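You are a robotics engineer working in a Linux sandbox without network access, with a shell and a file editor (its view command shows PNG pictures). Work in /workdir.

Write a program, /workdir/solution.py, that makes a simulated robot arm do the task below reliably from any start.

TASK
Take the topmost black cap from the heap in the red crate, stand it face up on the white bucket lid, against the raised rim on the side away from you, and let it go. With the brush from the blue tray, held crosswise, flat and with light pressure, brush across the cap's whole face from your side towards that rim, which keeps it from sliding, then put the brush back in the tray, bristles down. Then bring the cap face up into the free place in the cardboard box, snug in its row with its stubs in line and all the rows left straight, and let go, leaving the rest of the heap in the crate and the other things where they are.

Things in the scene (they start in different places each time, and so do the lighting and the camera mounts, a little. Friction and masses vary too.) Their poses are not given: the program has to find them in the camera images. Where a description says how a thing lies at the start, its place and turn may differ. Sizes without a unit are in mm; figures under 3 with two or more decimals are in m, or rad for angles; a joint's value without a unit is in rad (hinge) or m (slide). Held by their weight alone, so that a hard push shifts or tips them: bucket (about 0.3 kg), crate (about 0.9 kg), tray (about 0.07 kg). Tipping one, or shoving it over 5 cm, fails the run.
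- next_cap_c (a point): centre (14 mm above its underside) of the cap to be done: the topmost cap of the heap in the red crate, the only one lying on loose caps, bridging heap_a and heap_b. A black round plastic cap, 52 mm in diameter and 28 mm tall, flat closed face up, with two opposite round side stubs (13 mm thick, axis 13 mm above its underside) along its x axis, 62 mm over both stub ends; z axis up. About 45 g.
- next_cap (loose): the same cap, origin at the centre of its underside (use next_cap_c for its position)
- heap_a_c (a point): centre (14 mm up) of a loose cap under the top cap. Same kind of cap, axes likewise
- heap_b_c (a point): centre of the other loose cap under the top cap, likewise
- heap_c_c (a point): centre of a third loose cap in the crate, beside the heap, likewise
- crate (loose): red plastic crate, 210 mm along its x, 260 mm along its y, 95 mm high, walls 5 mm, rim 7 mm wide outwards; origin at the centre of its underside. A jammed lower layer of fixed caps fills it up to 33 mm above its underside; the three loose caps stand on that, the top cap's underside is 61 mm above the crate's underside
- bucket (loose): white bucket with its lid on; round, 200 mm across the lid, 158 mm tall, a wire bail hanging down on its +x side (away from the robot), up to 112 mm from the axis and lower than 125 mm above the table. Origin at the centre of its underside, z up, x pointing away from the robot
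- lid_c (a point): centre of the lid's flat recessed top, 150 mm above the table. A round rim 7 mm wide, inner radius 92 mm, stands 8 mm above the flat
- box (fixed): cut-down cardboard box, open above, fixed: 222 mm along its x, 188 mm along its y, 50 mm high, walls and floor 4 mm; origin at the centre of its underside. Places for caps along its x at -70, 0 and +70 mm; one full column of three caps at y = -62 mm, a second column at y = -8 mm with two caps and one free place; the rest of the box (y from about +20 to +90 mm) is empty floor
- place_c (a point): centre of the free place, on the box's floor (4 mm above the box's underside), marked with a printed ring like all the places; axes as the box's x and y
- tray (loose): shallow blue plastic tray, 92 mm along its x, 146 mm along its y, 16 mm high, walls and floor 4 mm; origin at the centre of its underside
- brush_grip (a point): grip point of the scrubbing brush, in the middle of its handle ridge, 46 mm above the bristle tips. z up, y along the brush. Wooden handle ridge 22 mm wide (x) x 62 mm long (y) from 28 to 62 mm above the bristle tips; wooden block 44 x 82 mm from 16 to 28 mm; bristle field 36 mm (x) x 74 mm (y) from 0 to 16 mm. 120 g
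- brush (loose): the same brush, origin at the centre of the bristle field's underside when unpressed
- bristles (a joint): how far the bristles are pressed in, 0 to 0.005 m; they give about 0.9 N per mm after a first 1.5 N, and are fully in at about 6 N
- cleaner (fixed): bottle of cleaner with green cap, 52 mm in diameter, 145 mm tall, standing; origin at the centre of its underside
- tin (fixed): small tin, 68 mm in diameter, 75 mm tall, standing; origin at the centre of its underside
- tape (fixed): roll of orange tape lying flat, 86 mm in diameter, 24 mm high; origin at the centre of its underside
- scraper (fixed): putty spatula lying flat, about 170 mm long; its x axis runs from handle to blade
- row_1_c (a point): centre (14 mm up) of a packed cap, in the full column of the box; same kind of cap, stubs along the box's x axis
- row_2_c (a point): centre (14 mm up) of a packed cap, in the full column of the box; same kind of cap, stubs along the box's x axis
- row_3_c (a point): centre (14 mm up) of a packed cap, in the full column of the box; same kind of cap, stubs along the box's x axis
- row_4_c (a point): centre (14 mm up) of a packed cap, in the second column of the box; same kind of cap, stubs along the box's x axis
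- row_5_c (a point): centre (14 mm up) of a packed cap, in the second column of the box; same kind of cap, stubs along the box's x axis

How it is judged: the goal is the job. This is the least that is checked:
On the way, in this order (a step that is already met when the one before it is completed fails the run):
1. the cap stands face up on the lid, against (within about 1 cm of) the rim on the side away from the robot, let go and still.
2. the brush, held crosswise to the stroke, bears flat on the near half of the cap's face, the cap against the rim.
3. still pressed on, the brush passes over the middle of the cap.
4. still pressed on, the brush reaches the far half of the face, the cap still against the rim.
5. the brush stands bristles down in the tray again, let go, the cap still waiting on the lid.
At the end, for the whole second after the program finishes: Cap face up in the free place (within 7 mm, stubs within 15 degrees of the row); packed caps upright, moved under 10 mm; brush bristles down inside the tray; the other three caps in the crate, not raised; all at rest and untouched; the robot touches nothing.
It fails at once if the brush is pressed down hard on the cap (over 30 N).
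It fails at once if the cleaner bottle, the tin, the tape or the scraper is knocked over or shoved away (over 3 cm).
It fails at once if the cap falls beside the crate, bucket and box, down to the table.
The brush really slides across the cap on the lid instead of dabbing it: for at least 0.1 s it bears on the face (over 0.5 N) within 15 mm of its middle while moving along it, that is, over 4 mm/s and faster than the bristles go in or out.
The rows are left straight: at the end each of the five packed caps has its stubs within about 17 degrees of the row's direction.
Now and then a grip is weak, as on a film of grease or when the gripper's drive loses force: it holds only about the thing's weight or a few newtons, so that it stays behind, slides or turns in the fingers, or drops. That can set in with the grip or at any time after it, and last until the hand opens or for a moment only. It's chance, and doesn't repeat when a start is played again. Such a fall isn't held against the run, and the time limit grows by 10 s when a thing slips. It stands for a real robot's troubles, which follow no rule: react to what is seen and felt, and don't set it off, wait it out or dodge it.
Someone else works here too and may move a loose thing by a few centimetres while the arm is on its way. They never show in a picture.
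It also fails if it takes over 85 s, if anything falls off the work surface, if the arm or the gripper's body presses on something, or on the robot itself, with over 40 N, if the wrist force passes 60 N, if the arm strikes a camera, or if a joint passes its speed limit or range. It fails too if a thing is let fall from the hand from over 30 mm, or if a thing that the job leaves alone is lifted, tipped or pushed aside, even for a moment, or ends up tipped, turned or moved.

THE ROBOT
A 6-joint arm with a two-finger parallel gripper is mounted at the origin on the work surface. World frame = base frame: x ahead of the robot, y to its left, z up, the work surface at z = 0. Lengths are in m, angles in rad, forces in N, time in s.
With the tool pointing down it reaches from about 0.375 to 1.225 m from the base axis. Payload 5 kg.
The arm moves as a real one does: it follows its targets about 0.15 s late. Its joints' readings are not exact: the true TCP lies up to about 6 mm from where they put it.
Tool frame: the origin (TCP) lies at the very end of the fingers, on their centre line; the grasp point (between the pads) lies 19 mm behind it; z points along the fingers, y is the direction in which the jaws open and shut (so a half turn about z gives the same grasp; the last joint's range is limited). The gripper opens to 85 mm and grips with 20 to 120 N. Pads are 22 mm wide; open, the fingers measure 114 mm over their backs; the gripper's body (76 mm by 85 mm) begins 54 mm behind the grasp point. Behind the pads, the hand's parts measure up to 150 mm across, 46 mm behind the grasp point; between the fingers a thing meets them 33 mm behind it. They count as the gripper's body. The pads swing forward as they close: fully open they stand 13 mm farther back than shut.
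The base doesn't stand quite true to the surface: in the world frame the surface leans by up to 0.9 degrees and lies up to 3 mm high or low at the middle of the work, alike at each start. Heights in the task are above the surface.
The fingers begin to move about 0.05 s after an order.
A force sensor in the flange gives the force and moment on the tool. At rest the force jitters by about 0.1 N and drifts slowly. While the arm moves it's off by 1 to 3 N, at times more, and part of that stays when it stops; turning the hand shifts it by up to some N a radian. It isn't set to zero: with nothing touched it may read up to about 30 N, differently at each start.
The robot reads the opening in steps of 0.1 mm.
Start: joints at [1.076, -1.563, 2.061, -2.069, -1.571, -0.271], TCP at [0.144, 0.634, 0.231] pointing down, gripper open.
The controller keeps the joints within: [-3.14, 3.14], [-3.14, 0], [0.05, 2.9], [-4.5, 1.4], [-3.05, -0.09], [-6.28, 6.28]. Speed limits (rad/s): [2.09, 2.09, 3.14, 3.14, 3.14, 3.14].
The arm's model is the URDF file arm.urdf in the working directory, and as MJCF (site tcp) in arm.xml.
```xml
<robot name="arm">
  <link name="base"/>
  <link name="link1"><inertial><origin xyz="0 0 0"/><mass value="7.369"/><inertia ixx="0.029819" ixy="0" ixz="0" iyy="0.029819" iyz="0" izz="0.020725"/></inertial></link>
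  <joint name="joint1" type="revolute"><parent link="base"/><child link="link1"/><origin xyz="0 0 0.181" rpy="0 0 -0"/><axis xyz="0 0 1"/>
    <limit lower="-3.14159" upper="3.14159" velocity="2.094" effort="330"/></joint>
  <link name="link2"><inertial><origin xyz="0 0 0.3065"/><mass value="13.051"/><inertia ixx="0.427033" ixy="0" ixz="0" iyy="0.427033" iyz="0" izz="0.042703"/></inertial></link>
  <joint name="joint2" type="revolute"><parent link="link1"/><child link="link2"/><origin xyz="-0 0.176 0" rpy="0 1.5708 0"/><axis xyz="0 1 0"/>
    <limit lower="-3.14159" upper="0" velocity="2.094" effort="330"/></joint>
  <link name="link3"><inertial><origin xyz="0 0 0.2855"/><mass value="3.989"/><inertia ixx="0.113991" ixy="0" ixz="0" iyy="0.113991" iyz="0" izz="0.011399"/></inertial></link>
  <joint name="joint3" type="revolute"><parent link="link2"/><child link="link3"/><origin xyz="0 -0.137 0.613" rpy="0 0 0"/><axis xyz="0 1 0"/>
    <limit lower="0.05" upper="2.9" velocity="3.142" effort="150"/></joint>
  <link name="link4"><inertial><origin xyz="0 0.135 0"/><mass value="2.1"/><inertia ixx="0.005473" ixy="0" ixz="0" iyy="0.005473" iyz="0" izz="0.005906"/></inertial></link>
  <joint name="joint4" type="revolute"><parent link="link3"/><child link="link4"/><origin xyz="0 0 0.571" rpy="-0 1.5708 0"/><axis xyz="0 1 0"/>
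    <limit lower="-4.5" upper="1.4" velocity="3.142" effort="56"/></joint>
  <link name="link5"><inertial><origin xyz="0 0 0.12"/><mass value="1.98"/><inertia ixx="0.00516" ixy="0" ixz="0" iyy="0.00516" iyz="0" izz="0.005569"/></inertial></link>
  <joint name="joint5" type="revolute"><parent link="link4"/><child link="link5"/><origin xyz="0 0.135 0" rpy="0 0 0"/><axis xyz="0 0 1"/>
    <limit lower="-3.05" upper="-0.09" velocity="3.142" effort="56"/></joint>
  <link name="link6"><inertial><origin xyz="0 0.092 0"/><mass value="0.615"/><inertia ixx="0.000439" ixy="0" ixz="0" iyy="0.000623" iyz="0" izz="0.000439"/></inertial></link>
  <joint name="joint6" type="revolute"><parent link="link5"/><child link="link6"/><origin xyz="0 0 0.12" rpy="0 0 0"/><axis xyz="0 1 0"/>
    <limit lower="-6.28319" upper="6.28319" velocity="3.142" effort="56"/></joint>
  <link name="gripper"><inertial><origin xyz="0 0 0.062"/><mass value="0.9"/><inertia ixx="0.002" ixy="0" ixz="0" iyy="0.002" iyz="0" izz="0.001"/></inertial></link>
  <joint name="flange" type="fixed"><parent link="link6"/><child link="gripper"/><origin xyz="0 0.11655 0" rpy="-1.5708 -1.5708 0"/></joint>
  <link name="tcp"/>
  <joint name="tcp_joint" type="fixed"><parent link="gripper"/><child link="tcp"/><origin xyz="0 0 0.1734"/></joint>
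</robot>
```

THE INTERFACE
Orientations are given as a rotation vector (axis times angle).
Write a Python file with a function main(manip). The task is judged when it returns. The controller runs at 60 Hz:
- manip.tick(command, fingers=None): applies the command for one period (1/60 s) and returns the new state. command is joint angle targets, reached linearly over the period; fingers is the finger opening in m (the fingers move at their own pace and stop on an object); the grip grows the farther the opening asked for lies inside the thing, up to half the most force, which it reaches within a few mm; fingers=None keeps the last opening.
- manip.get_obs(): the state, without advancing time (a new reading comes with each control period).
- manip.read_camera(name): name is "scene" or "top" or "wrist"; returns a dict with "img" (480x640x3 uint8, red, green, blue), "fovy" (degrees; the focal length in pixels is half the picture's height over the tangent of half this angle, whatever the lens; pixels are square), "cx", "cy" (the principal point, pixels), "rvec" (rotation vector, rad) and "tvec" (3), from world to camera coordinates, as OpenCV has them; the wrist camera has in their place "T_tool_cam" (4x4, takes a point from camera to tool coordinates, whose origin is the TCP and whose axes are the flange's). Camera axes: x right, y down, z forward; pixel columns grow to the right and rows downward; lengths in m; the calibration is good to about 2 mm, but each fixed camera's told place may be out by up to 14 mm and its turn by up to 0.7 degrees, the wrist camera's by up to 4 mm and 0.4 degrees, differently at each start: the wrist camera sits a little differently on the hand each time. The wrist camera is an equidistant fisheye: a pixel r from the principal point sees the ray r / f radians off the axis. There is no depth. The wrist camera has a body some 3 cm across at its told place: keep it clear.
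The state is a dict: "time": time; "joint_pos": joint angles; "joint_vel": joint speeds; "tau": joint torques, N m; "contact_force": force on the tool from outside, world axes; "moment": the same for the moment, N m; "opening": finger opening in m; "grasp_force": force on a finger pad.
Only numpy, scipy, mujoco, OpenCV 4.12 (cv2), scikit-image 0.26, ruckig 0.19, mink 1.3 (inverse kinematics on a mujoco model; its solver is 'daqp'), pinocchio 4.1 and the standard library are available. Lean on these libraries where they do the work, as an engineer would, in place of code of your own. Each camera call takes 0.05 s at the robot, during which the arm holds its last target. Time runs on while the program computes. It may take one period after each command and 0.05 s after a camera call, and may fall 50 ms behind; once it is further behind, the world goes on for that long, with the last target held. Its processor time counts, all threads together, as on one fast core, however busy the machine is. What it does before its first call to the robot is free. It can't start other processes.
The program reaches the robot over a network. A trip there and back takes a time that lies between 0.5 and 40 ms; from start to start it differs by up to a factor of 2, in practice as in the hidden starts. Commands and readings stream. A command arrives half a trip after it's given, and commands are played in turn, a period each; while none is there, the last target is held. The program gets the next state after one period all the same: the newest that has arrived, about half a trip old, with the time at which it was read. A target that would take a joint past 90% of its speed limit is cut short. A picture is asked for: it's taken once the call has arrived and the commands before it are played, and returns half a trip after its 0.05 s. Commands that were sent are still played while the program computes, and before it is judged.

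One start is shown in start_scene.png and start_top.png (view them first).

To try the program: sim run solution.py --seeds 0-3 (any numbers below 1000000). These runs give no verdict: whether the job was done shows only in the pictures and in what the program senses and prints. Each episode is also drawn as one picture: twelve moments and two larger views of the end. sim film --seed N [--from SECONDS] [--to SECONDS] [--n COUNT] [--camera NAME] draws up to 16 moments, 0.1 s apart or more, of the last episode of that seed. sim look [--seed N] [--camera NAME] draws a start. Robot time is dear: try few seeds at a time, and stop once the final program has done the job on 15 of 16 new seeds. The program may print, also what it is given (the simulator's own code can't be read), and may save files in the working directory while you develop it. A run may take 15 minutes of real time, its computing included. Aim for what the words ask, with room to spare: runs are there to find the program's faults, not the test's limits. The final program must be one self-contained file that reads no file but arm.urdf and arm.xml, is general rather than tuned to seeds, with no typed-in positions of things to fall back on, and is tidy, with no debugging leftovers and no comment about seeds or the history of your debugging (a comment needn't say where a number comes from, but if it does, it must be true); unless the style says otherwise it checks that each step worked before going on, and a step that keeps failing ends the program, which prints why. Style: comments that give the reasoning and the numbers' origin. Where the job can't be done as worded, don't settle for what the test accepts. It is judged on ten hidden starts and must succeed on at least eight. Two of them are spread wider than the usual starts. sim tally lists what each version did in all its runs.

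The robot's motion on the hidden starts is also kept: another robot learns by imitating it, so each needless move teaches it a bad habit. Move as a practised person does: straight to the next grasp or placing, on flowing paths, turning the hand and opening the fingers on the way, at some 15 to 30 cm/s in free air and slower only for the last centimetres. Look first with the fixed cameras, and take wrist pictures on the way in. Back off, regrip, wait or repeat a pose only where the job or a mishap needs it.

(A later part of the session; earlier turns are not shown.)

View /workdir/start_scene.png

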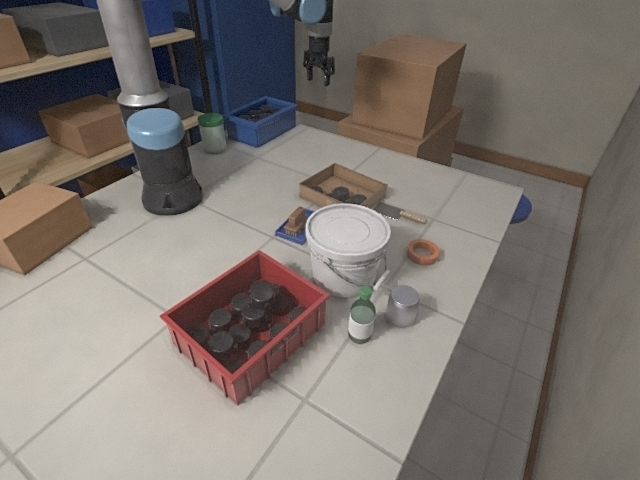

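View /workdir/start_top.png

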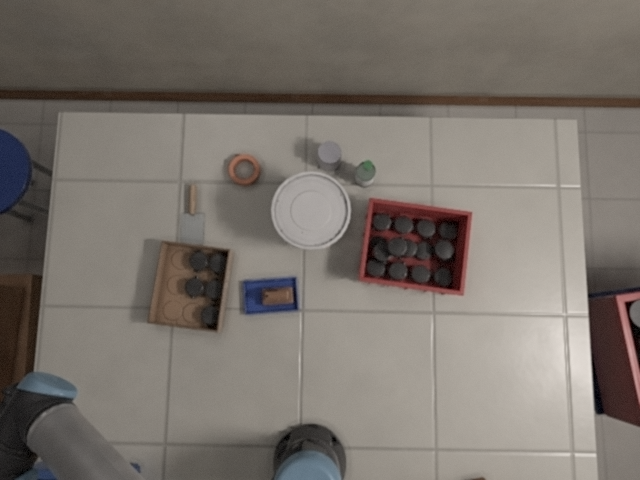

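```bash
cd /workdir; cat > solution.py <<'E'
"""Take a cap off the heap, brush it on the bucket lid, and pack it in the box."""
import os

import cv2
import numpy as np
import pinocchio as pin
import ruckig
from scipy.spatial.transform import Rotation

cv2.setNumThreads(1)

MM = 1e-3
DT = 1 / 60
UP = np.array([0, 0, 1.0, 0, 0, 0])

CAP_R, CAP_H = 26 * MM, 28 * MM
LID_Z, RIM_Z, RIM_R = 150 * MM, 158 * MM, 92 * MM
HEAP_Z = 61 * MM
FLOOR = 4 * MM
RIDGE_W = 22 * MM
PLACES_X, ROW_Y, FULL_ROW_Y = np.array([-70, 0, 70]) * MM, -8 * MM, -62 * MM

FAST, NEAR, CREEP = 0.28, 0.12, 0.012
TURN_RATE = 1.3


class Mishap(Exception):
    """A step did not work."""


class Dropped(Mishap):
    """The thing has left the fingers."""


# ---------------------------------------------------------------- poses

def pose(x=0.0, y=0.0, z=0.0, yaw=0.0, pitch=0.0, roll=0.0):
    return np.array([x, y, z, yaw, pitch, roll], float)


def turn(p):
    return pin.rpy.rpyToMatrix(p[5], p[4], p[3])


def from_matrix(R, t):
    return np.r_[t, pin.rpy.matrixToRpy(R)[::-1]]


def place(points, p):
    return points @ turn(p).T + p[:3]


def compose(a, b):
    return from_matrix(turn(a) @ turn(b), place(b[:3], a))


def inverse(p):
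    return from_matrix(turn(p).T, -p[:3] @ turn(p))


def wrap(angle, period=2 * np.pi):
    return (angle + period / 2) % period - period / 2


# ---------------------------------------------------------------- edge models

def circle(r, z, n, x=0.0, y=0.0):
    a = (np.arange(n) + 0.5) * 2 * np.pi / n
    return np.c_[x + r * np.cos(a), y + r * np.sin(a), np.full(n, z), -np.sin(a), np.cos(a), np.zeros(n)]


def line(a, b, n):
    a, b = np.array(a, float), np.array(b, float)
    u = (np.arange(n)[:, None] + 0.5) / n
    return np.c_[a + u * (b - a), np.tile((b - a) / np.linalg.norm(b - a), (n, 1))]


def rectangle(sx, sy, z, step):
    x, y, u, v = sx / 2, sy / 2, sx / 2 - 3, sy / 2 - 3
    nx, ny = round(sx / step), round(sy / step)
    return np.vstack([line((x, -v, z), (x, v, z), ny), line((u, y, z), (-u, y, z), nx),
                      line((-x, v, z), (-x, -v, z), ny), line((-u, -y, z), (u, -y, z), nx)])


def model(*parts):
    return np.vstack(parts) * [MM, MM, MM, 1, 1, 1]


CRATE = model(rectangle(222, 272, 95, 8), rectangle(201, 251, 95, 8))
BOX = model(rectangle(222, 188, 50, 7), rectangle(214, 180, 50, 7))
TRAY = model(rectangle(92, 146, 16, 5), rectangle(84, 138, 16, 5))
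LID = model(circle(99.3, 158, 96), circle(92.3, 158, 96) * [1, 1, 1, -1, -1, -1])
CAP = model(circle(23.5, 28, 48), circle(25.7, 25.5, 48))
CAP_MARKS = model(*(part for s in (1, -1) for part in (
    circle(3.3, 28, 12, y=s * 18.3),
    line((s * 27, 6.5, 13), (s * 31, 6.5, 13), 4), line((s * 27, -6.5, 13), (s * 31, -6.5, 13), 4),
    line((s * 31, -5, 18), (s * 31, 5, 18), 4))))
PADS = model(*(part for s in (1, -1) for part in (
    line((8, s * 42.7, 13), (-8, s * 42.7, 13), 14), line((-10.5, s * 42.7, 17), (-10.5, s * 42.7, 29), 10),
    line((10.5, s * 43.7, 13), (10.5, s * 47.7, 13), 10), line((10.5, s * 49.9, 16), (10.5, s * 49.9, 23), 6))))


def brush_outline(view, p):
    eye = place(view.eye, inverse(p))
    edges = model(rectangle(44, 82, 27, 3), rectangle(44, 82, 17, 3))
    keep = np.ones(len(edges), bool)
    for sx, sy, z in ((44, 82, 27), (44, 82, 17), (36, 74, 0), (24, 64, 40), (24, 64, 50), (24, 64, 60)):
        hit = eye + (edges[:, :3] - eye) * ((z * MM - eye[2]) / (edges[:, 2:3] - eye[2]))
        keep &= (np.abs(hit[:, :2]) > np.array([sx - 0.01, sy - 0.01]) * MM / 2).any(1)
    return edges[keep]


def block(x, y, z):
    return np.array([(a, b, c) for a in x for b in y for c in z]) * MM


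CAP_BODY = [model(circle(30, 0, 12), circle(28, 29, 12))[:, :3]]
BRUSH_BODY = [block((-24, 24), (-43, 43), (0, 29)), block((-12, 12), (-32, 32), (28, 63))]


def pad_setback(opening):
    def swing(o):
        return 57 * MM - np.sqrt((57 * MM) ** 2 - (o / 2 - 5 * MM) ** 2)
    return 13 * MM * swing(opening) / swing(85 * MM)


def hand_body(opening):
    h, tip = opening / 2 / MM, pad_setback(opening) / MM
    parts = [block((18, -40), (-60, 60), (70, 130))]
    for s in (1, -1):
        parts += [block((-12, 12), (s * (h - 1), s * (h + 9)), (tip - 1, tip + 38)),
                  block((-9, 9), (s * h, s * (h + 16)), (tip + 11, tip + 40)),
                  np.vstack([block((-15, 15), (s * (h + 2), s * (h + 45)), (tip + 42,)),
                             block((-20, 20), (s * 8, s * 80), (110,))])]
    return parts


# ---------------------------------------------------------------- vision

class View:
    def __init__(self, shot, R, t, fisheye):
        self.rgb = cv2.GaussianBlur(shot["img"].astype(np.float32), (0, 0), 0.7)
        self.f = 240 / np.tan(np.radians(shot["fovy"] / 2))
        self.centre = np.array([shot["cx"], shot["cy"]])
        self.R, self.t, self.fisheye = R, t, fisheye
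        self.eye = -R.T @ t
        self.free = np.zeros((480, 640), np.uint8)
        self.free[4:-4, 4:-4] = 1

    @classmethod
    def fixed(cls, shot):
        return cls(shot, cv2.Rodrigues(shot["rvec"])[0], shot["tvec"], False)

    @classmethod
    def wrist(cls, shot, hand, mount):
        camera = compose(hand, mount)
        view = cls(shot, turn(camera).T, -camera[:3] @ turn(camera), True)
        view.hand = hand
        return view

    def project(self, points):
        p = points @ self.R.T + self.t
        if not self.fisheye:
            return self.centre + self.f * p[..., :2] / p[..., 2:]
        r = np.hypot(p[..., 0], p[..., 1]) + 1e-9
        return self.centre + p[..., :2] * (self.f * np.arctan2(r, p[..., 2]) / r)[..., None]

    def hide(self, parts, p):
        for points in parts:
            outline = cv2.convexHull(self.project(place(points, p)).astype(np.int32))
            cv2.fillConvexPoly(self.free, outline, 0)

    def sees(self, uv):
        return cv2.remap(self.free, uv.astype(np.float32)[None], None, cv2.INTER_NEAREST)[0] > 0

    def grey(self):
        return cv2.cvtColor(self.rgb, cv2.COLOR_RGB2GRAY)

    def warmth(self):
        red, blue = self.rgb[..., 0], self.rgb[..., 2]
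        return 150 * (red - blue) / (red + blue + 20)

    def flatten(self, image, corner, shape, res):
        i, j = np.indices(shape)
        uv = self.project(corner + np.stack([i, j, 0 * i], -1) * res).astype(np.float32)
        return cv2.remap(image, uv, None, cv2.INTER_LINEAR), cv2.remap(self.free, uv, None, cv2.INTER_NEAREST)

    def onto(self, points, z):
        return self.eye + (points - self.eye) * ((z - self.eye[2]) / (points[..., 2:] - self.eye[2]))

    def edge_field(self, image, corner, shape, res, contrast):
        flat, free = self.flatten(image, corner, shape, res)
        gx = cv2.Sobel(flat, -1, 0, 1, scale=1 / 8).reshape(*shape, -1)
        gy = cv2.Sobel(flat, -1, 1, 0, scale=1 / 8).reshape(*shape, -1)
        field = np.dstack([(gx * gx - gy * gy).mean(2), (2 * gx * gy).mean(2)]) * free[..., None]
        field = cv2.GaussianBlur(field, (0, 0), 0.8)
        return field / (np.hypot(field[..., :1], field[..., 1:]) + contrast ** 2)

    def stencil(self, edges, p, z):
        a = self.onto(place(edges[:, :3], p), z)
        t = self.onto(place(edges[:, :3] + 1e-4 * edges[:, 3:], p), z) - a
        angle = 2 * np.arctan2(t[:, 1], t[:, 0])
        return a[:, :2], -np.c_[np.cos(angle), np.sin(angle)]

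    def score_map(self, image, edges, guess, reach, res, yaws=(0,), contrast=3.0):
        z = guess[2] + edges[:, 2].max()
        stencils = [self.stencil(edges, guess + pose(yaw=a), z) for a in yaws]
        points = np.vstack([s[0] for s in stencils])
        low, n = points.min(0), round(reach / res)
        size = np.round((points.max(0) - low) / res).astype(int) + 1
        field = self.edge_field(image, np.r_[low - n * res, z], tuple(size + 2 * n), res, contrast)
        scores = []
        for xy, direction in stencils:
            template = np.zeros((*size, 2), np.float32)
            np.add.at(template, tuple(np.round((xy - low) / res).astype(int).T), direction / len(xy))
            scores.append(cv2.matchTemplate(field, template, cv2.TM_CCORR))
        return np.array(scores)

    def scan(self, image, edges, guess, reach, res, yaws=(0,), contrast=3.0):
        return best_of(self.score_map(image, edges, guess, reach, res, yaws, contrast), guess, res, yaws)

    def fit(self, image, edges, guess, sigma, spans=(4, 3, 2, 2), signed=False):
        p, sigma = guess.copy(), np.array(sigma, float)
        free = np.flatnonzero(sigma)
        edges = edges[self.sees(self.project(place(edges[:, :3], p)))]
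        if len(edges) < 12:
            return p, 0.0
        for span in spans:
            uv = self.project(place(edges[:, :3], p))
            t = self.project(place(edges[:, :3] + 1e-4 * edges[:, 3:], p)) - uv
            normal = np.c_[-t[:, 1], t[:, 0]] / np.linalg.norm(t, axis=1)[:, None]
            s = np.arange(-span - 1, span + 1.01, 0.5)
            rays = (uv[:, None] + s[:, None] * normal[:, None]).astype(np.float32)
            profile = cv2.remap(image, rays, None, cv2.INTER_LINEAR, borderMode=cv2.BORDER_REPLICATE)
            slope = (profile[:, :-2] - profile[:, 2:]).reshape(len(uv), len(s) - 2, -1)
            slope = np.maximum(slope[..., 0], 0) if signed else np.sqrt((slope ** 2).mean(2))
            s = s[1:-1]
            i = 1 + np.argmax((slope * np.exp(-0.5 * (s / span) ** 2))[:, 1:-1], 1)
            a, b, c = (slope[np.arange(len(i)), i + k] for k in (-1, 0, 1))
            offset = s[i] + 0.5 * np.clip(0.5 * (c - a) / np.maximum(2 * b - a - c, 1e-6), -1, 1)
            J = np.stack([((self.project(place(edges[:, :3], p + 1e-5 * np.eye(6)[k])) - uv) * normal).sum(1)
                          for k in free], 1) * 1e5
            step, prior = np.zeros(len(free)), sigma[free] ** -2
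            for _ in range(4):
                w = b ** 2 / (b ** 2 + 16) / (1 + ((offset - J @ step) / (span / 4)) ** 2)
                step = np.linalg.solve(J.T @ (J * w[:, None]) + np.diag(prior),
                                       J.T @ (w * offset) + prior * (guess - p)[free])
            p[free] += step
        return p, np.mean((np.abs(offset - J @ step) < 1.2) & (b > 2))


def best_of(scores, guess, res, yaws=(0,)):
    k, i, j = np.unravel_index(np.argmax(scores), scores.shape)
    n = scores.shape[1] // 2
    return guess + pose((i - n) * res, (j - n) * res, 0, yaws[k]), scores.max()


def locate(view, edges, guess, reach=60 * MM, swing=0.1):
    """Crate, box or tray from its rim."""
    yaws = np.arange(-swing, swing + 0.01, 0.05)
    p, _ = view.scan(view.rgb, edges, guess, reach, 3 * MM if edges is not TRAY else 2 * MM, yaws)
    return view.fit(view.rgb, edges, p, pose(0.02, 0.02, 4 * MM if view.fisheye else 0, 0.1), (4, 4, 3, 2, 2))


def locate_lid(view, guess, reach=60 * MM):
    grey = view.grey()
    p, _ = view.scan(grey, LID, guess, reach, 2.5 * MM)
    return view.fit(grey, LID, p, pose(0.02, 0.02, 4 * MM if view.fisheye else 0), (8, 6, 4, 3, 2), signed=True)


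def locate_brush(view, guess, reach=50 * MM, swing=0.3):
    warmth = view.warmth()
    p, _ = view.scan(warmth, brush_outline(view, guess), guess, reach, 2 * MM,
                     np.arange(-swing, swing + 0.01, 0.1), contrast=10)
    for spans in ((6, 4), (3, 2)):
        p, quality = view.fit(warmth, brush_outline(view, p), pose(*p[:2], guess[2], p[3]),
                              pose(0.02, 0.02, 0.5 * MM, 0.2), spans, signed=True)
    return p, quality


def locate_cap(view, guess, reach):
    p, score = view.scan(view.rgb, CAP, guess, reach, 1 * MM, contrast=2)
    p, quality = view.fit(view.rgb, CAP, p, pose(0.01, 0.01, 0.5 * MM), (2, 2, 2))
    p[3], _ = cap_yaw(view, p)
    return p, score


def cap_yaw(view, p):
    res, z = 0.5 * MM, p[2] + CAP_H
    corner = np.r_[p[:2] - 45 * MM, z]
    field = view.edge_field(view.grey(), corner, (180, 180), res, 1.5)
    yaws = np.radians(np.arange(0, 180, 2))
    scores = []
    for yaw in yaws:
        xy, direction = view.stencil(CAP_MARKS, pose(*p[:3], yaw), z)
        uv = ((xy - corner[:2]) / res)[None, :, ::-1].astype(np.float32)
        scores.append((cv2.remap(field, uv, None, cv2.INTER_LINEAR)[0] * direction).sum(1).mean())
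    scores = np.array(scores)
    scores = (np.roll(scores, 1) + 2 * scores + np.roll(scores, -1)) / 4
    best = yaws[np.argmax(scores)]
    return best, scores.max() - scores[np.abs(wrap(yaws - best, np.pi)) > 0.3].max()


AREA_CORNER, AREA_SIZE = np.array([0.24, -0.68]), np.array([0.72, 1.36])


def colour_blob(top, z, size, hues, saturation):
    res = 4 * MM
    flat, _ = top.flatten(top.rgb, np.r_[AREA_CORNER, z], tuple((AREA_SIZE / res).astype(int)), res)
    hsv = cv2.cvtColor(flat / np.median(flat[::4, ::4], (0, 1)), cv2.COLOR_RGB2HSV)
    mask = ((hsv[..., 0] - hues[0]) % 360 < hues[1] - hues[0]) & (hsv[..., 1] > saturation)
    mask = cv2.morphologyEx(mask.astype(np.uint8), cv2.MORPH_CLOSE, np.ones((3, 3)))
    rects = [cv2.minAreaRect(c) for c in cv2.findContours(mask, cv2.RETR_EXTERNAL, cv2.CHAIN_APPROX_SIMPLE)[0]]
    if not rects:
        raise Mishap("a container is not in the top picture")
    (j, i), sides, angle = min(rects, key=lambda r: np.abs(np.sort(r[1]) * res - np.sort(size)).sum())
    yaw = -np.radians(angle)
    if (sides[1] > sides[0]) != (size[0] > size[1]):
        yaw += np.pi / 2
    return pose(*(AREA_CORNER + np.array([i, j]) * res), 0, wrap(yaw, np.pi))


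def free_place(view, box):
    spots = model(circle(6, 32, 6), circle(14, 32, 12))[:, :3]
    warmth = view.warmth()
    return PLACES_X[np.argmax([
        cv2.remap(warmth, view.project(place(spots + [x, ROW_Y, 0], box)).astype(np.float32)[None], None,
                  cv2.INTER_LINEAR).mean() for x in PLACES_X])]


def heap_scores(view, crate):
    return view.score_map(view.rgb, CAP, pose(*crate[:2], crate[2] + HEAP_Z), 100 * MM, 2 * MM, contrast=3)


# ---------------------------------------------------------------- motion

class Leg:
    def __init__(self, delta, start, speed, bow=0.0):
        self.delta, self.start, self.bow = delta, start, bow
        self.length = max(np.linalg.norm(delta[:3]), np.abs(delta[3:]).max() * speed / TURN_RATE, 1e-6)
        goal = ruckig.InputParameter(1)
        goal.target_position = [self.length]
        goal.max_velocity, goal.max_acceleration, goal.max_jerk = [speed], [speed / 0.3], [speed / 0.3 / 0.15]
        self.profile = ruckig.Trajectory(1)
        ruckig.Ruckig(1).calculate(goal, self.profile)
        self.end = start + self.profile.duration

    def at(self, t):
        u = self.profile.at_time(np.clip(t, self.start, self.end) - self.start)[0][0] / self.length
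        return self.delta * u + self.bow * 4 * u * (1 - u)


class Arm:
    FLIP = np.diag([1.0, -1, -1])

    def __init__(self, manip):
        self.manip = manip
        self.model = pin.buildModelFromUrdf("arm.urdf")
        self.data, self.tcp = self.model.createData(), self.model.getFrameId("tcp")
        self.state = manip.get_obs()
        self.q = np.array(self.state["joint_pos"])
        self.origin = self.forward(self.q)
        self.legs, self.clock, self.owed = [], 0.0, 0
        self.fingers = None
        self.forces = [self.state["contact_force"]]
        self.grip, self.loose_ticks = None, 0
        self.mount = None

    def forward(self, q):
        pin.framesForwardKinematics(self.model, self.data, q)
        frame = self.data.oMf[self.tcp]
        return from_matrix(frame.rotation @ self.FLIP, frame.translation)

    def solve(self, p):
        goal, q = pin.SE3(turn(p) @ self.FLIP, p[:3]), self.q.copy()
        for _ in range(10):
            pin.framesForwardKinematics(self.model, self.data, q)
            error = pin.log6(self.data.oMf[self.tcp].actInv(goal)).vector
            if np.abs(error).max() < 1e-6:
                return q
            q += np.linalg.solve(pin.computeFrameJacobian(self.model, self.data, q, self.tcp), error)
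        raise Mishap("out of reach")

    @property
    def actual(self):
        return self.forward(self.state["joint_pos"])

    @property
    def target(self):
        return self.origin + sum(leg.at(self.clock) for leg in self.legs)

    @property
    def goal(self):
        return self.origin + sum(leg.delta for leg in self.legs)

    @property
    def time_left(self):
        return max([leg.end - self.clock for leg in self.legs], default=0.0)

    def force(self, ticks):
        return np.mean(self.forces[-ticks:], 0)

    def towards(self, goal):
        delta = goal - self.goal
        delta[3] = wrap(delta[3])
        return delta

    def move(self, goal, speed=FAST, overlap=0.45, bow=0.0):
        leg = Leg(self.towards(goal), self.clock + max(self.time_left - overlap, 0), speed, bow)
        self.legs.append(leg)
        return leg

    def steer(self, goal):
        delta = self.towards(goal)
        speed = np.clip(np.linalg.norm(delta[:3]) / 0.3, 0.005, 0.15)
        self.legs.append(Leg(delta, self.clock, speed))

    def step(self, pace=1.0):
        if self.owed > 0:
            pace, self.owed = pace * 1.7, self.owed - 1
        self.clock += DT * pace
        self.origin = self.origin + sum(leg.delta for leg in self.legs if leg.end <= self.clock)
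        self.legs = [leg for leg in self.legs if leg.end > self.clock]
        self.q = self.solve(self.target)
        self.state = self.manip.tick(self.q, self.fingers)
        self.forces.append(self.state["contact_force"])
        if self.grip is not None:
            self.loose_ticks = self.loose_ticks + 1 if self.state["opening"] < self.grip - 4 * MM else 0
            if self.loose_ticks > 1:
                self.grip = None
                self.halt()
                raise Dropped("it slipped out of the fingers")

    def run(self, left=0.0):
        while self.time_left > left:
            self.step()

    def run_to(self, t):
        while self.clock < t:
            self.step()

    def wait(self, seconds):
        self.run_to(self.clock + seconds)

    def halt(self):
        for pace in np.linspace(1, 0, 15):
            self.step(pace)
        self.origin, self.legs = self.target, []

    def calibrate(self):
        shot = self.manip.read_camera("wrist")
        T = shot["T_tool_cam"]
        told = from_matrix(self.FLIP @ T[:3, :3], self.FLIP @ T[:3, 3])
        view = View.wrist(shot, pose(), told)
        pads, quality = view.fit(view.rgb, PADS, pose(), pose(0.01, 0.01, 0.01, 0.004), (12, 10, 6, 4, 4))
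        print("mount", np.round(pads * 1e3, 1), quality)
        self.mount = compose(inverse(pads), told) if quality > 0.6 else told

    def look(self):
        self.owed = 3
        for _ in range(3):
            self.step()
        before = self.state
        shot = self.manip.read_camera("wrist")
        after = self.state = self.manip.get_obs()
        self.owed = 3
        ahead = max(after["time"] - before["time"] - 0.05, 0)
        hand = self.forward(before["joint_pos"] + ahead * before["joint_vel"])
        view = View.wrist(shot, hand, self.mount)
        view.hide(hand_body(after["opening"]), hand)
        return view

    def close(self, width):
        self.fingers = width - 10 * MM
        openings = []
        for _ in range(60):
            self.step()
            openings.append(self.state["opening"])
            if len(openings) > 10 and np.ptp(openings[-5:]) < 0.15 * MM:
                break
        print("closed", openings[-1], self.state["grasp_force"])
        if abs(openings[-1] - width) > 3 * MM:
            raise Mishap(f"the fingers closed to {openings[-1] / MM:.0f} mm instead of {width / MM:.0f}")
        self.grip = openings[-1]

    def release(self, opening):
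        self.grip, self.fingers = None, opening
        for _ in range(30):
            self.step()
            if self.state["opening"] > opening - 1 * MM:
                break

    def touch_down(self, contact, threshold, above=4 * MM, below=7 * MM):
        fast = self.move(contact + UP * (above + 3 * MM), NEAR)
        self.move(contact - UP * below, CREEP, overlap=0.45)
        rest = None
        while self.time_left > 0:
            self.step()
            if self.clock < fast.end + 0.1:
                continue
            rest = np.median(self.forces[-14:-4], 0)[2] if self.clock < fast.end + 0.35 else rest
            if self.force(3)[2] - rest > threshold:
                self.origin, self.legs = self.target, []
                self.origin[2] = self.actual[2]
                print("touch", round((self.actual[2] - contact[2]) / MM, 1))
                return rest
        raise Mishap("felt nothing to stand on")


# ---------------------------------------------------------------- the job

def say(*items):
    print(*(np.round(i[:4] * [1e3, 1e3, 1e3, 57.3], 1) if isinstance(i, np.ndarray) else
            round(float(i), 2) if isinstance(i, (float, np.floating)) else i for i in items))


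class Job:
    def __init__(self, manip):
        self.manip, self.arm = manip, Arm(manip)

    def survey(self):
        top, scene = (View.fixed(self.manip.read_camera(name)) for name in ("top", "scene"))
        self.arm.calibrate()
        self.crate, _ = locate(top, CRATE, colour_blob(top, 0.095, (0.222, 0.272), (335, 370), 0.3), 15 * MM, 0.05)
        seen, _ = locate(scene, CRATE, self.crate, 50 * MM, 0.05)
        self.cap, _ = best_of(heap_scores(top, self.crate) + heap_scores(scene, seen),
                              pose(*self.crate[:2], HEAP_Z, self.crate[3] + np.pi / 2), 2 * MM)
        self.top = top

    def survey_rest(self):
        top = self.top
        self.box, _ = locate(top, BOX, colour_blob(top, 0.05, (0.222, 0.188), (12, 50), 0.2), 20 * MM)
        self.place_x = free_place(top, self.box)
        self.arm.step()
        self.tray, _ = locate(top, TRAY, colour_blob(top, 0.016, (0.092, 0.146), (200, 260), 0.3), 12 * MM)
        self.brush, _ = locate_brush(top, self.tray + UP * FLOOR, 36 * MM)
        self.arm.step()
        self.lid, _ = top.scan(top.grey(), LID, pose(0.62, 0), 0.26, 3.5 * MM)
        say("top", self.crate, self.cap, self.box, self.place_x, self.tray, self.brush, self.lid)

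    def cap_grasp(self, cap, offset, depth, shift=0.0):
        yaw = self.arm.goal[3] + wrap(cap[3] - offset - self.arm.goal[3], np.pi)
        return compose(pose(*cap[:3], yaw), pose(shift, 0, CAP_H - depth - pad_setback(2 * CAP_R)))

    def grasp(self, hand, thing, width):
        arm = self.arm
        arm.move(hand, NEAR, overlap=0.45)
        arm.run()
        arm.wait(0.1)
        arm.close(width)
        self.held = compose(inverse(hand), thing)
        self.held[1] = 0

    def take_cap_from_heap(self):
        arm = self.arm
        grasp = self.cap_grasp(self.cap, 0, 16 * MM)
        middle = (arm.goal + grasp)[:2] / 2
        bow = pose(*middle * max(0.47 / np.linalg.norm(middle) - 1, 0))
        arm.move(pose(*grasp[:2], 0.21, grasp[3]), bow=bow)
        arm.wait(0.5)
        self.survey_rest()
        arm.run(1.5)
        arm.fingers = 70 * MM
        across = arm.clock + arm.time_left
        down = arm.move(grasp + UP * 45 * MM, NEAR * 1.3, overlap=0.5)
        for when, reach in ((across - 0.1, 45 * MM), (down.end - 0.25, 8 * MM)):
            arm.run_to(when)
            view = arm.look()
            crate, q = locate(view, CRATE, self.crate, 60 * MM if reach > 0.01 else 9 * MM, 0.05)
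            self.cap = compose(crate, compose(inverse(self.crate), self.cap))
            self.crate = crate
            self.cap, score = locate_cap(view, self.cap, reach)
            say("heap", crate, q, self.cap, score)
            grasp = self.cap_grasp(self.cap, 0, 16 * MM)
            arm.steer(grasp + UP * 45 * MM)
        self.grasp(grasp, self.cap, 2 * CAP_R)

    def hand_for(self, thing, period=np.pi):
        options = [compose(thing + pose(yaw=a), inverse(self.held)) for a in (0, np.pi)]
        return min(options, key=lambda h: abs(wrap(h[3] - self.arm.goal[3])))

    def look_holding(self, body):
        view = self.arm.look()
        view.hide(body, compose(view.hand, self.held))
        return view

    def cap_to_lid(self):
        arm = self.arm

        def spot(gap, z):
            return self.hand_for(self.lid + pose(RIM_R - CAP_R - gap, 0, LID_Z + z, np.pi / 2))
        over = spot(3 * MM, 35 * MM)
        arm.move(pose(*arm.goal[:2], over[2], arm.goal[3]))
        across = arm.move(over, overlap=0.6)
        for left in (0.55, 0.1):
            arm.run_to(across.end - left)
            view = self.look_holding(CAP_BODY)
            self.lid, q = locate_lid(view, self.lid)
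            say("lid", self.lid, q)
            arm.steer(spot(3 * MM, 35 * MM))
        arm.touch_down(spot(1 * MM, 0), 1.5)
        self.cap = compose(arm.goal, self.held)
        arm.release(64 * MM)

    def take_brush(self):
        arm = self.arm

        def hand():
            yaw = arm.goal[3] + wrap(self.brush[3] + np.pi / 2 - arm.goal[3], np.pi)
            return pose(*self.brush[:2], self.brush[2] + 38 * MM, yaw)
        high = self.cap[2] + CAP_H + 25 * MM
        arm.move(pose(*arm.goal[:2], high, arm.goal[3]), NEAR * 1.3)
        across = arm.move(pose(*hand()[:2], high, hand()[3]), overlap=0.25)
        down = arm.move(hand() + UP * 55 * MM, overlap=0.45)
        arm.run_to(across.start + 0.4)
        arm.fingers = 48 * MM
        for when in (across.end - 0.15, down.end - 0.2):
            arm.run_to(when)
            view = arm.look()
            tray, q = locate(view, TRAY, self.tray)
            self.brush = compose(tray, compose(inverse(self.tray), self.brush))
            self.tray = tray
            self.brush, qb = locate_brush(view, self.brush, 30 * MM)
            say("brush", tray, q, self.brush, qb)
            arm.steer(hand() + UP * 55 * MM)
        self.grasp(hand(), self.brush, RIDGE_W)

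    def brush_cap(self):
        arm = self.arm

        def spot(x, z):
            return self.hand_for(pose(self.cap[0] + x, self.cap[1], self.cap[2] + CAP_H + z))
        over = spot(-22 * MM, 22 * MM)
        arm.move(pose(*arm.goal[:2], over[2], arm.goal[3]))
        across = arm.move(over, overlap=0.5)
        for left in (0.55,):
            arm.run_to(across.end - left)
            view = self.look_holding(BRUSH_BODY)
            lid, q = locate_lid(view, self.lid)
            self.cap[:2] += (lid - self.lid)[:2]
            self.lid = lid
            say("lid", self.lid, q, locate_cap(view, self.cap, 20 * MM)[0], self.cap)
            arm.steer(spot(-22 * MM, 22 * MM))
        rest = arm.touch_down(spot(-22 * MM, 0), 1.0)
        arm.move(arm.goal - UP * 1.2 * MM, CREEP)
        arm.move(arm.goal + pose(43 * MM), 0.04, overlap=0.1)
        while arm.time_left > 0:
            arm.step()
        arm.wait(0.1)

    def return_brush(self):
        arm = self.arm

        def spot(z):
            return self.hand_for(self.tray + UP * (FLOOR + z))
        high = arm.goal[2] + 20 * MM
        arm.move(pose(*arm.goal[:2], high, arm.goal[3]), NEAR)
        across = arm.move(pose(*spot(0)[:2], high, spot(0)[3]), overlap=0.3)
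        down = arm.move(spot(40 * MM), overlap=0.4)
        for when in (across.end - 0.3, down.end - 0.3):
            arm.run_to(when)
            view = self.look_holding(BRUSH_BODY)
            tray, q = locate(view, TRAY, self.tray)
            say("tray", tray, q)
            self.tray[[0, 1, 3]] = tray[[0, 1, 3]]
            arm.steer(spot(40 * MM))
        arm.touch_down(spot(0), 1.0)
        self.brush = compose(arm.goal, self.held)
        arm.release(44 * MM)

    def take_cap_from_lid(self):
        arm = self.arm
        offset = np.radians(43) * (1 if self.place_x > -0.01 else -1)

        def hand():
            return self.cap_grasp(self.cap, offset, 13 * MM, 5 * MM)
        over = hand() + UP * 50 * MM
        arm.move(pose(*arm.goal[:2], over[2], arm.goal[3]))
        across = arm.move(over, overlap=0.5)
        arm.run_to(across.start + 0.2)
        arm.fingers = 70 * MM
        for left in (0.55, 0.1):
            arm.run_to(across.end - left)
            view = arm.look()
            lid, q = locate_lid(view, self.lid)
            self.cap[:2] += (lid - self.lid)[:2]
            self.lid = lid
            self.cap, score = locate_cap(view, self.cap, 30 * MM)
            say("lid", self.lid, q, self.cap, score, np.linalg.norm((self.cap - lid)[:2]) / MM)
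            arm.steer(hand() + UP * 50 * MM)
        self.grasp(hand(), self.cap, 2 * CAP_R)

    def cap_to_box(self):
        arm = self.arm

        def spot(y, z):
            options = [compose(compose(self.box, pose(self.place_x, ROW_Y + y, FLOOR + z, a)), inverse(self.held))
                       for a in (0, np.pi)]
            return max(options, key=lambda h: np.sin(h[3] - self.box[3]))
        high = arm.goal[2] + 30 * MM
        arm.move(pose(*arm.goal[:2], high, arm.goal[3]), NEAR * 1.3)
        over = spot(4 * MM, 60 * MM)
        across = arm.move(pose(*over[:2], high, over[3]), overlap=0.3)
        down = arm.move(over, overlap=0.6)
        for when in (across.end - 0.5, down.end - 0.2):
            arm.run_to(when)
            view = self.look_holding(CAP_BODY)
            self.box, q = locate(view, BOX, self.box, 36 * MM, 0.05)
            say("box", self.box, q)
            arm.steer(spot(4 * MM, 60 * MM))
        arm.touch_down(spot(1 * MM, 0), 1.5)
        self.cap = compose(arm.goal, self.held)
        arm.release(57 * MM)
        arm.move(arm.goal + UP * 80 * MM, NEAR * 1.3)
        arm.run()
        view = arm.look()
        self.box, q = locate(view, BOX, self.box, 9 * MM, 0.05)
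        cap, score = locate_cap(view, self.cap, 10 * MM)
        say("packed", compose(inverse(self.box), cap), score)

    def run(self):
        self.survey()
        self.take_cap_from_heap()
        self.cap_to_lid()
        self.take_brush()
        self.brush_cap()
        self.return_brush()
        self.take_cap_from_lid()
        self.cap_to_box()


def main(manip):
    try:
        Job(manip).run()
    except Mishap as mishap:
        print("stopped:", mishap)
E
cat > dev/rec.py <<'E'
# development wrapper: runs solution.py and records what it sensed
import sys,pickle,time,traceback,numpy as np
sys.path.insert(0,'/workdir'); sys.dont_write_bytecode=True
import solution as S
class Proxy:
    def __init__(s,m): s.m=m; s.log=[]; s.pics=[]
    def get_obs(s): return s.m.get_obs()
    def tick(s,q,f=None):
        o=s.m.tick(q,f); s.log.append((q,f,o)); return o
    def read_camera(s,n):
        c=s.m.read_camera(n); s.pics.append([n,c,s.m.get_obs(),None,sys._getframe(2).f_code.co_name]); return c
def main(manip,proxy=Proxy):
    p=proxy(manip); orig=S.View.wrist.__func__
    def wrist(cls,shot,hand,mount):
        p.pics[-1][3]=(hand,mount); return orig(cls,shot,hand,mount)
    S.View.wrist=classmethod(wrist)
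    S.print=lambda *a: print('%5.1f'%(p.log[-1][2]['time'] if p.log else 0),*a)
    try: S.main(p)
    except Exception: traceback.print_exc(file=sys.stdout)
    k=time.time_ns(); pickle.dump((p.log,p.pics),open(f'/workdir/data/run_{k}.pkl','wb')); print(f'REC {k}')
E
cat > dev/go.sh <<'E'
#!/bin/bash
cd /workdir; sim run ${2:-dev/rec.py} --seeds $1 > dev/last.log 2>&1
python3 - <<'P'
import re,os
t=open('/workdir/dev/last.log').read()
for blk in re.split(r'(?m)^(?=seed \d+:)',t):
    m=re.match(r'seed (\d+):',blk); k=re.search(r'REC (\d+)',blk)
    if m and k: os.rename(f'/workdir/data/run_{k[1]}.pkl',f'/workdir/data/r{m[1]}.pkl')
print(re.sub(r' *REC \d+\n','',t))
P
cat dev/last.log >> dev/all.log
E
chmod +x dev/go.sh
cat > dev/t1.py <<'E'
import sys,pickle,time;sys.path.insert(0,'/workdir')
from solution import *
class M:
    def __init__(s,d): s.d=d
    def get_obs(s): return s.d['obs']
    def read_camera(s,n): return s.d[n]
    def tick(s,q,f): return s.d['obs']
def draw(im,v,E,p,col=(0,255,0)):
    for u in v.project(place(E[:,:3],p)): cv2.circle(im,tuple((u*16).astype(int).tolist()),8,col,-1,cv2.LINE_AA,4)
if __name__=='__main__':
  ims=[];ims2=[]
  for i in range(12):
    d=pickle.load(open(f'data/s{i}.pkl','rb'));j=Job(M(d));t=time.time();j.survey();t1=time.time();j.survey_rest();print(t1-t,time.time()-t1)
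    im=d['top']['img'].copy();v=j.top
    for E,p in((CRATE,j.crate),(CAP[::4],j.cap),(BOX,j.box),(TRAY[::2],j.tray),(LID[::2],j.lid),(brush_outline(v,j.brush)[::2],j.brush),(CAP[::4],compose(j.box,pose(j.place_x,ROW_Y,0)))): draw(im,v,E,p)
    ims.append(im[110:400,70:560])
  cv2.imwrite('pics/z.png',np.vstack([np.hstack(ims[r*4:r*4+4]) for r in range(3)])[...,::-1])
E
python3 dev/t1.py
```

View /workdir/pics/z.png

```text
mount [-2.9 -1.5  1.4  4.8  0.   0. ] 1.0
top [ 564.8 -334.5    0.     1.6] [ 588.8 -278.5   61.    91.6] [566.6 406.    0.    9.2] -0.07 [499.5  76.9   0.   -4.6] [498.6  93.8   4.  -12.1] [721.5  56.    0.    0. ]
0.4705016613006592 0.31322431564331055
mount [-2.2  2.4  1.3  2.   0.   0. ] 0.975
top [ 467.9 -238.9    0.     6.5] [ 467.9 -190.9   61.    96.5] [465.  385.5   0.    0.9] 0.07 [407.1 125.4   0.   -5.2] [411.3 141.9   4.   -5.5] [683.  -31.5   0.    0. ]
0.3824596405029297 0.31153130531311035
mount [-3.7 -0.8  0.1 -1.6  0.   0. ] 1.0
top [ 502.8 -393.3    0.    -6.1] [ 486.8 -337.3   61.    83.9] [ 5.686e+02  4.031e+02  0.000e+00 -5.000e-01] 0.0 [ 558.3 -113.4    0.     1.2] [ 561.8 -119.6    4.    -2. ] [539.5  87.5   0.    0. ]
0.21300172805786133 0.3039896488189697
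mount [-0.5 -0.4  2.4  2.3  0.   0. ] 1.0
top [ 5.377e+02 -3.172e+02  0.000e+00 -3.000e-01] [ 525.7 -267.2   61.    89.7] [ 5.210e+02  2.736e+02  0.000e+00 -5.000e-01] 0.07 [ 4.47e+02 -6.30e+01  0.00e+00  4.00e-01] [449.8 -56.5   4.   -1.1] [648.   10.5   0.    0. ]
0.23204541206359863 0.25757479667663574
mount [ 0.2 -0.3 -2.5  4.7  0.   0. ] 0.9875
top [ 514.9 -302.8    0.     5.4] [ 496.9 -244.8   61.    95.4] [496.5 291.8   0.   -1. ] -0.07 [433.   58.1   0.   -2.7] [429.2  51.5   4.   -4.4] [592.   0.   0.   0.]
0.31705188751220703 0.2932724952697754
mount [ 2.1 -1.2 -1.1 -0.2  0.   0. ] 0.9875
top [ 499.  -245.1    0.    -2.3] [ 483.  -197.1   61.    87.7] [496.4 406.1   0.   -5.9] -0.07 [4.369e+02 4.400e+00 0.000e+00 1.000e-01] [433.2  16.8   4.    2.6] [581.5 133.    0.    0. ]
0.21200919151306152 0.2941868305206299
mount [-0.9 -1.5  3.4  2.7  0.   0. ] 0.975
top [ 612.9 -260.2    0.     3.8] [ 594.9 -216.2   61.    93.8] [388.8 266.7   0.   -7.5] -0.07 [525.3  -0.    0.   -3. ] [528.7 -16.5   4.   -3.4] [707.5  63.    0.    0. ]
0.25827527046203613 0.3140227794647217
mount [-0.8  0.8  1.7  3.2  0.   0. ] 1.0
top [ 429.6 -253.5    0.    -9.4] [ 465.6 -201.5   61.    80.6] [ 4.747e+02  2.359e+02  0.000e+00 -3.000e-01] -0.07 [ 4.258e+02 -3.000e-01  0.000e+00 -2.600e+00] [432.1  -3.8   4.   -1.8] [679.5 -87.5   0.    0. ]
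0.2151200771331787 0.30332255363464355
mount [-1.6  1.1  1.5 -2.4  0.   0. ] 0.95
top [ 541.6 -229.3    0.    -1.5] [ 533.6 -189.3   61.    88.5] [462.7 247.5   0.   -2.5] -0.07 [453.   39.8   0.    1.5] [445.7  44.5   4.   -4. ] [686.5  42.    0.    0. ]
0.20696258544921875 0.2617976665496826
mount [-0.8 -1.8  1.6  1.5  0.   0. ] 0.9875
top [ 546.5 -254.8    0.     6.7] [ 578.5 -204.8   61.    96.7] [447.6 429.9   0.    3.8] 0.0 [516.7  19.6   0.   -4.3] [518.    2.7   4.   -8.5] [700.5 -17.5   0.    0. ]
0.1883084774017334 0.26810288429260254
mount [-2.9  2.3 -1.2  2.6  0.   0. ] 0.9875
top [ 443.3 -399.5    0.     3.3] [ 483.3 -345.5   61.    93.3] [598.3 392.1   0.   -4.9] 0.0 [413.  116.7   0.    3.2] [410.8 127.4   4.    2.7] [ 592. -119.    0.    0.]
0.21450138092041016 0.28020715713500977
mount [-3.8 -1.4 -0.6 -1.6  0.   0. ] 1.0
top [ 462.4 -396.4    0.    -8.2] [ 448.4 -340.4   61.    81.8] [537.  381.3   0.   -5. ] -0.07 [427.7  60.    0.   -3.1] [422.4  41.5   4.   -7.8] [662. 105.   0.   0.]
0.19344806671142578 0.27109503746032715
```

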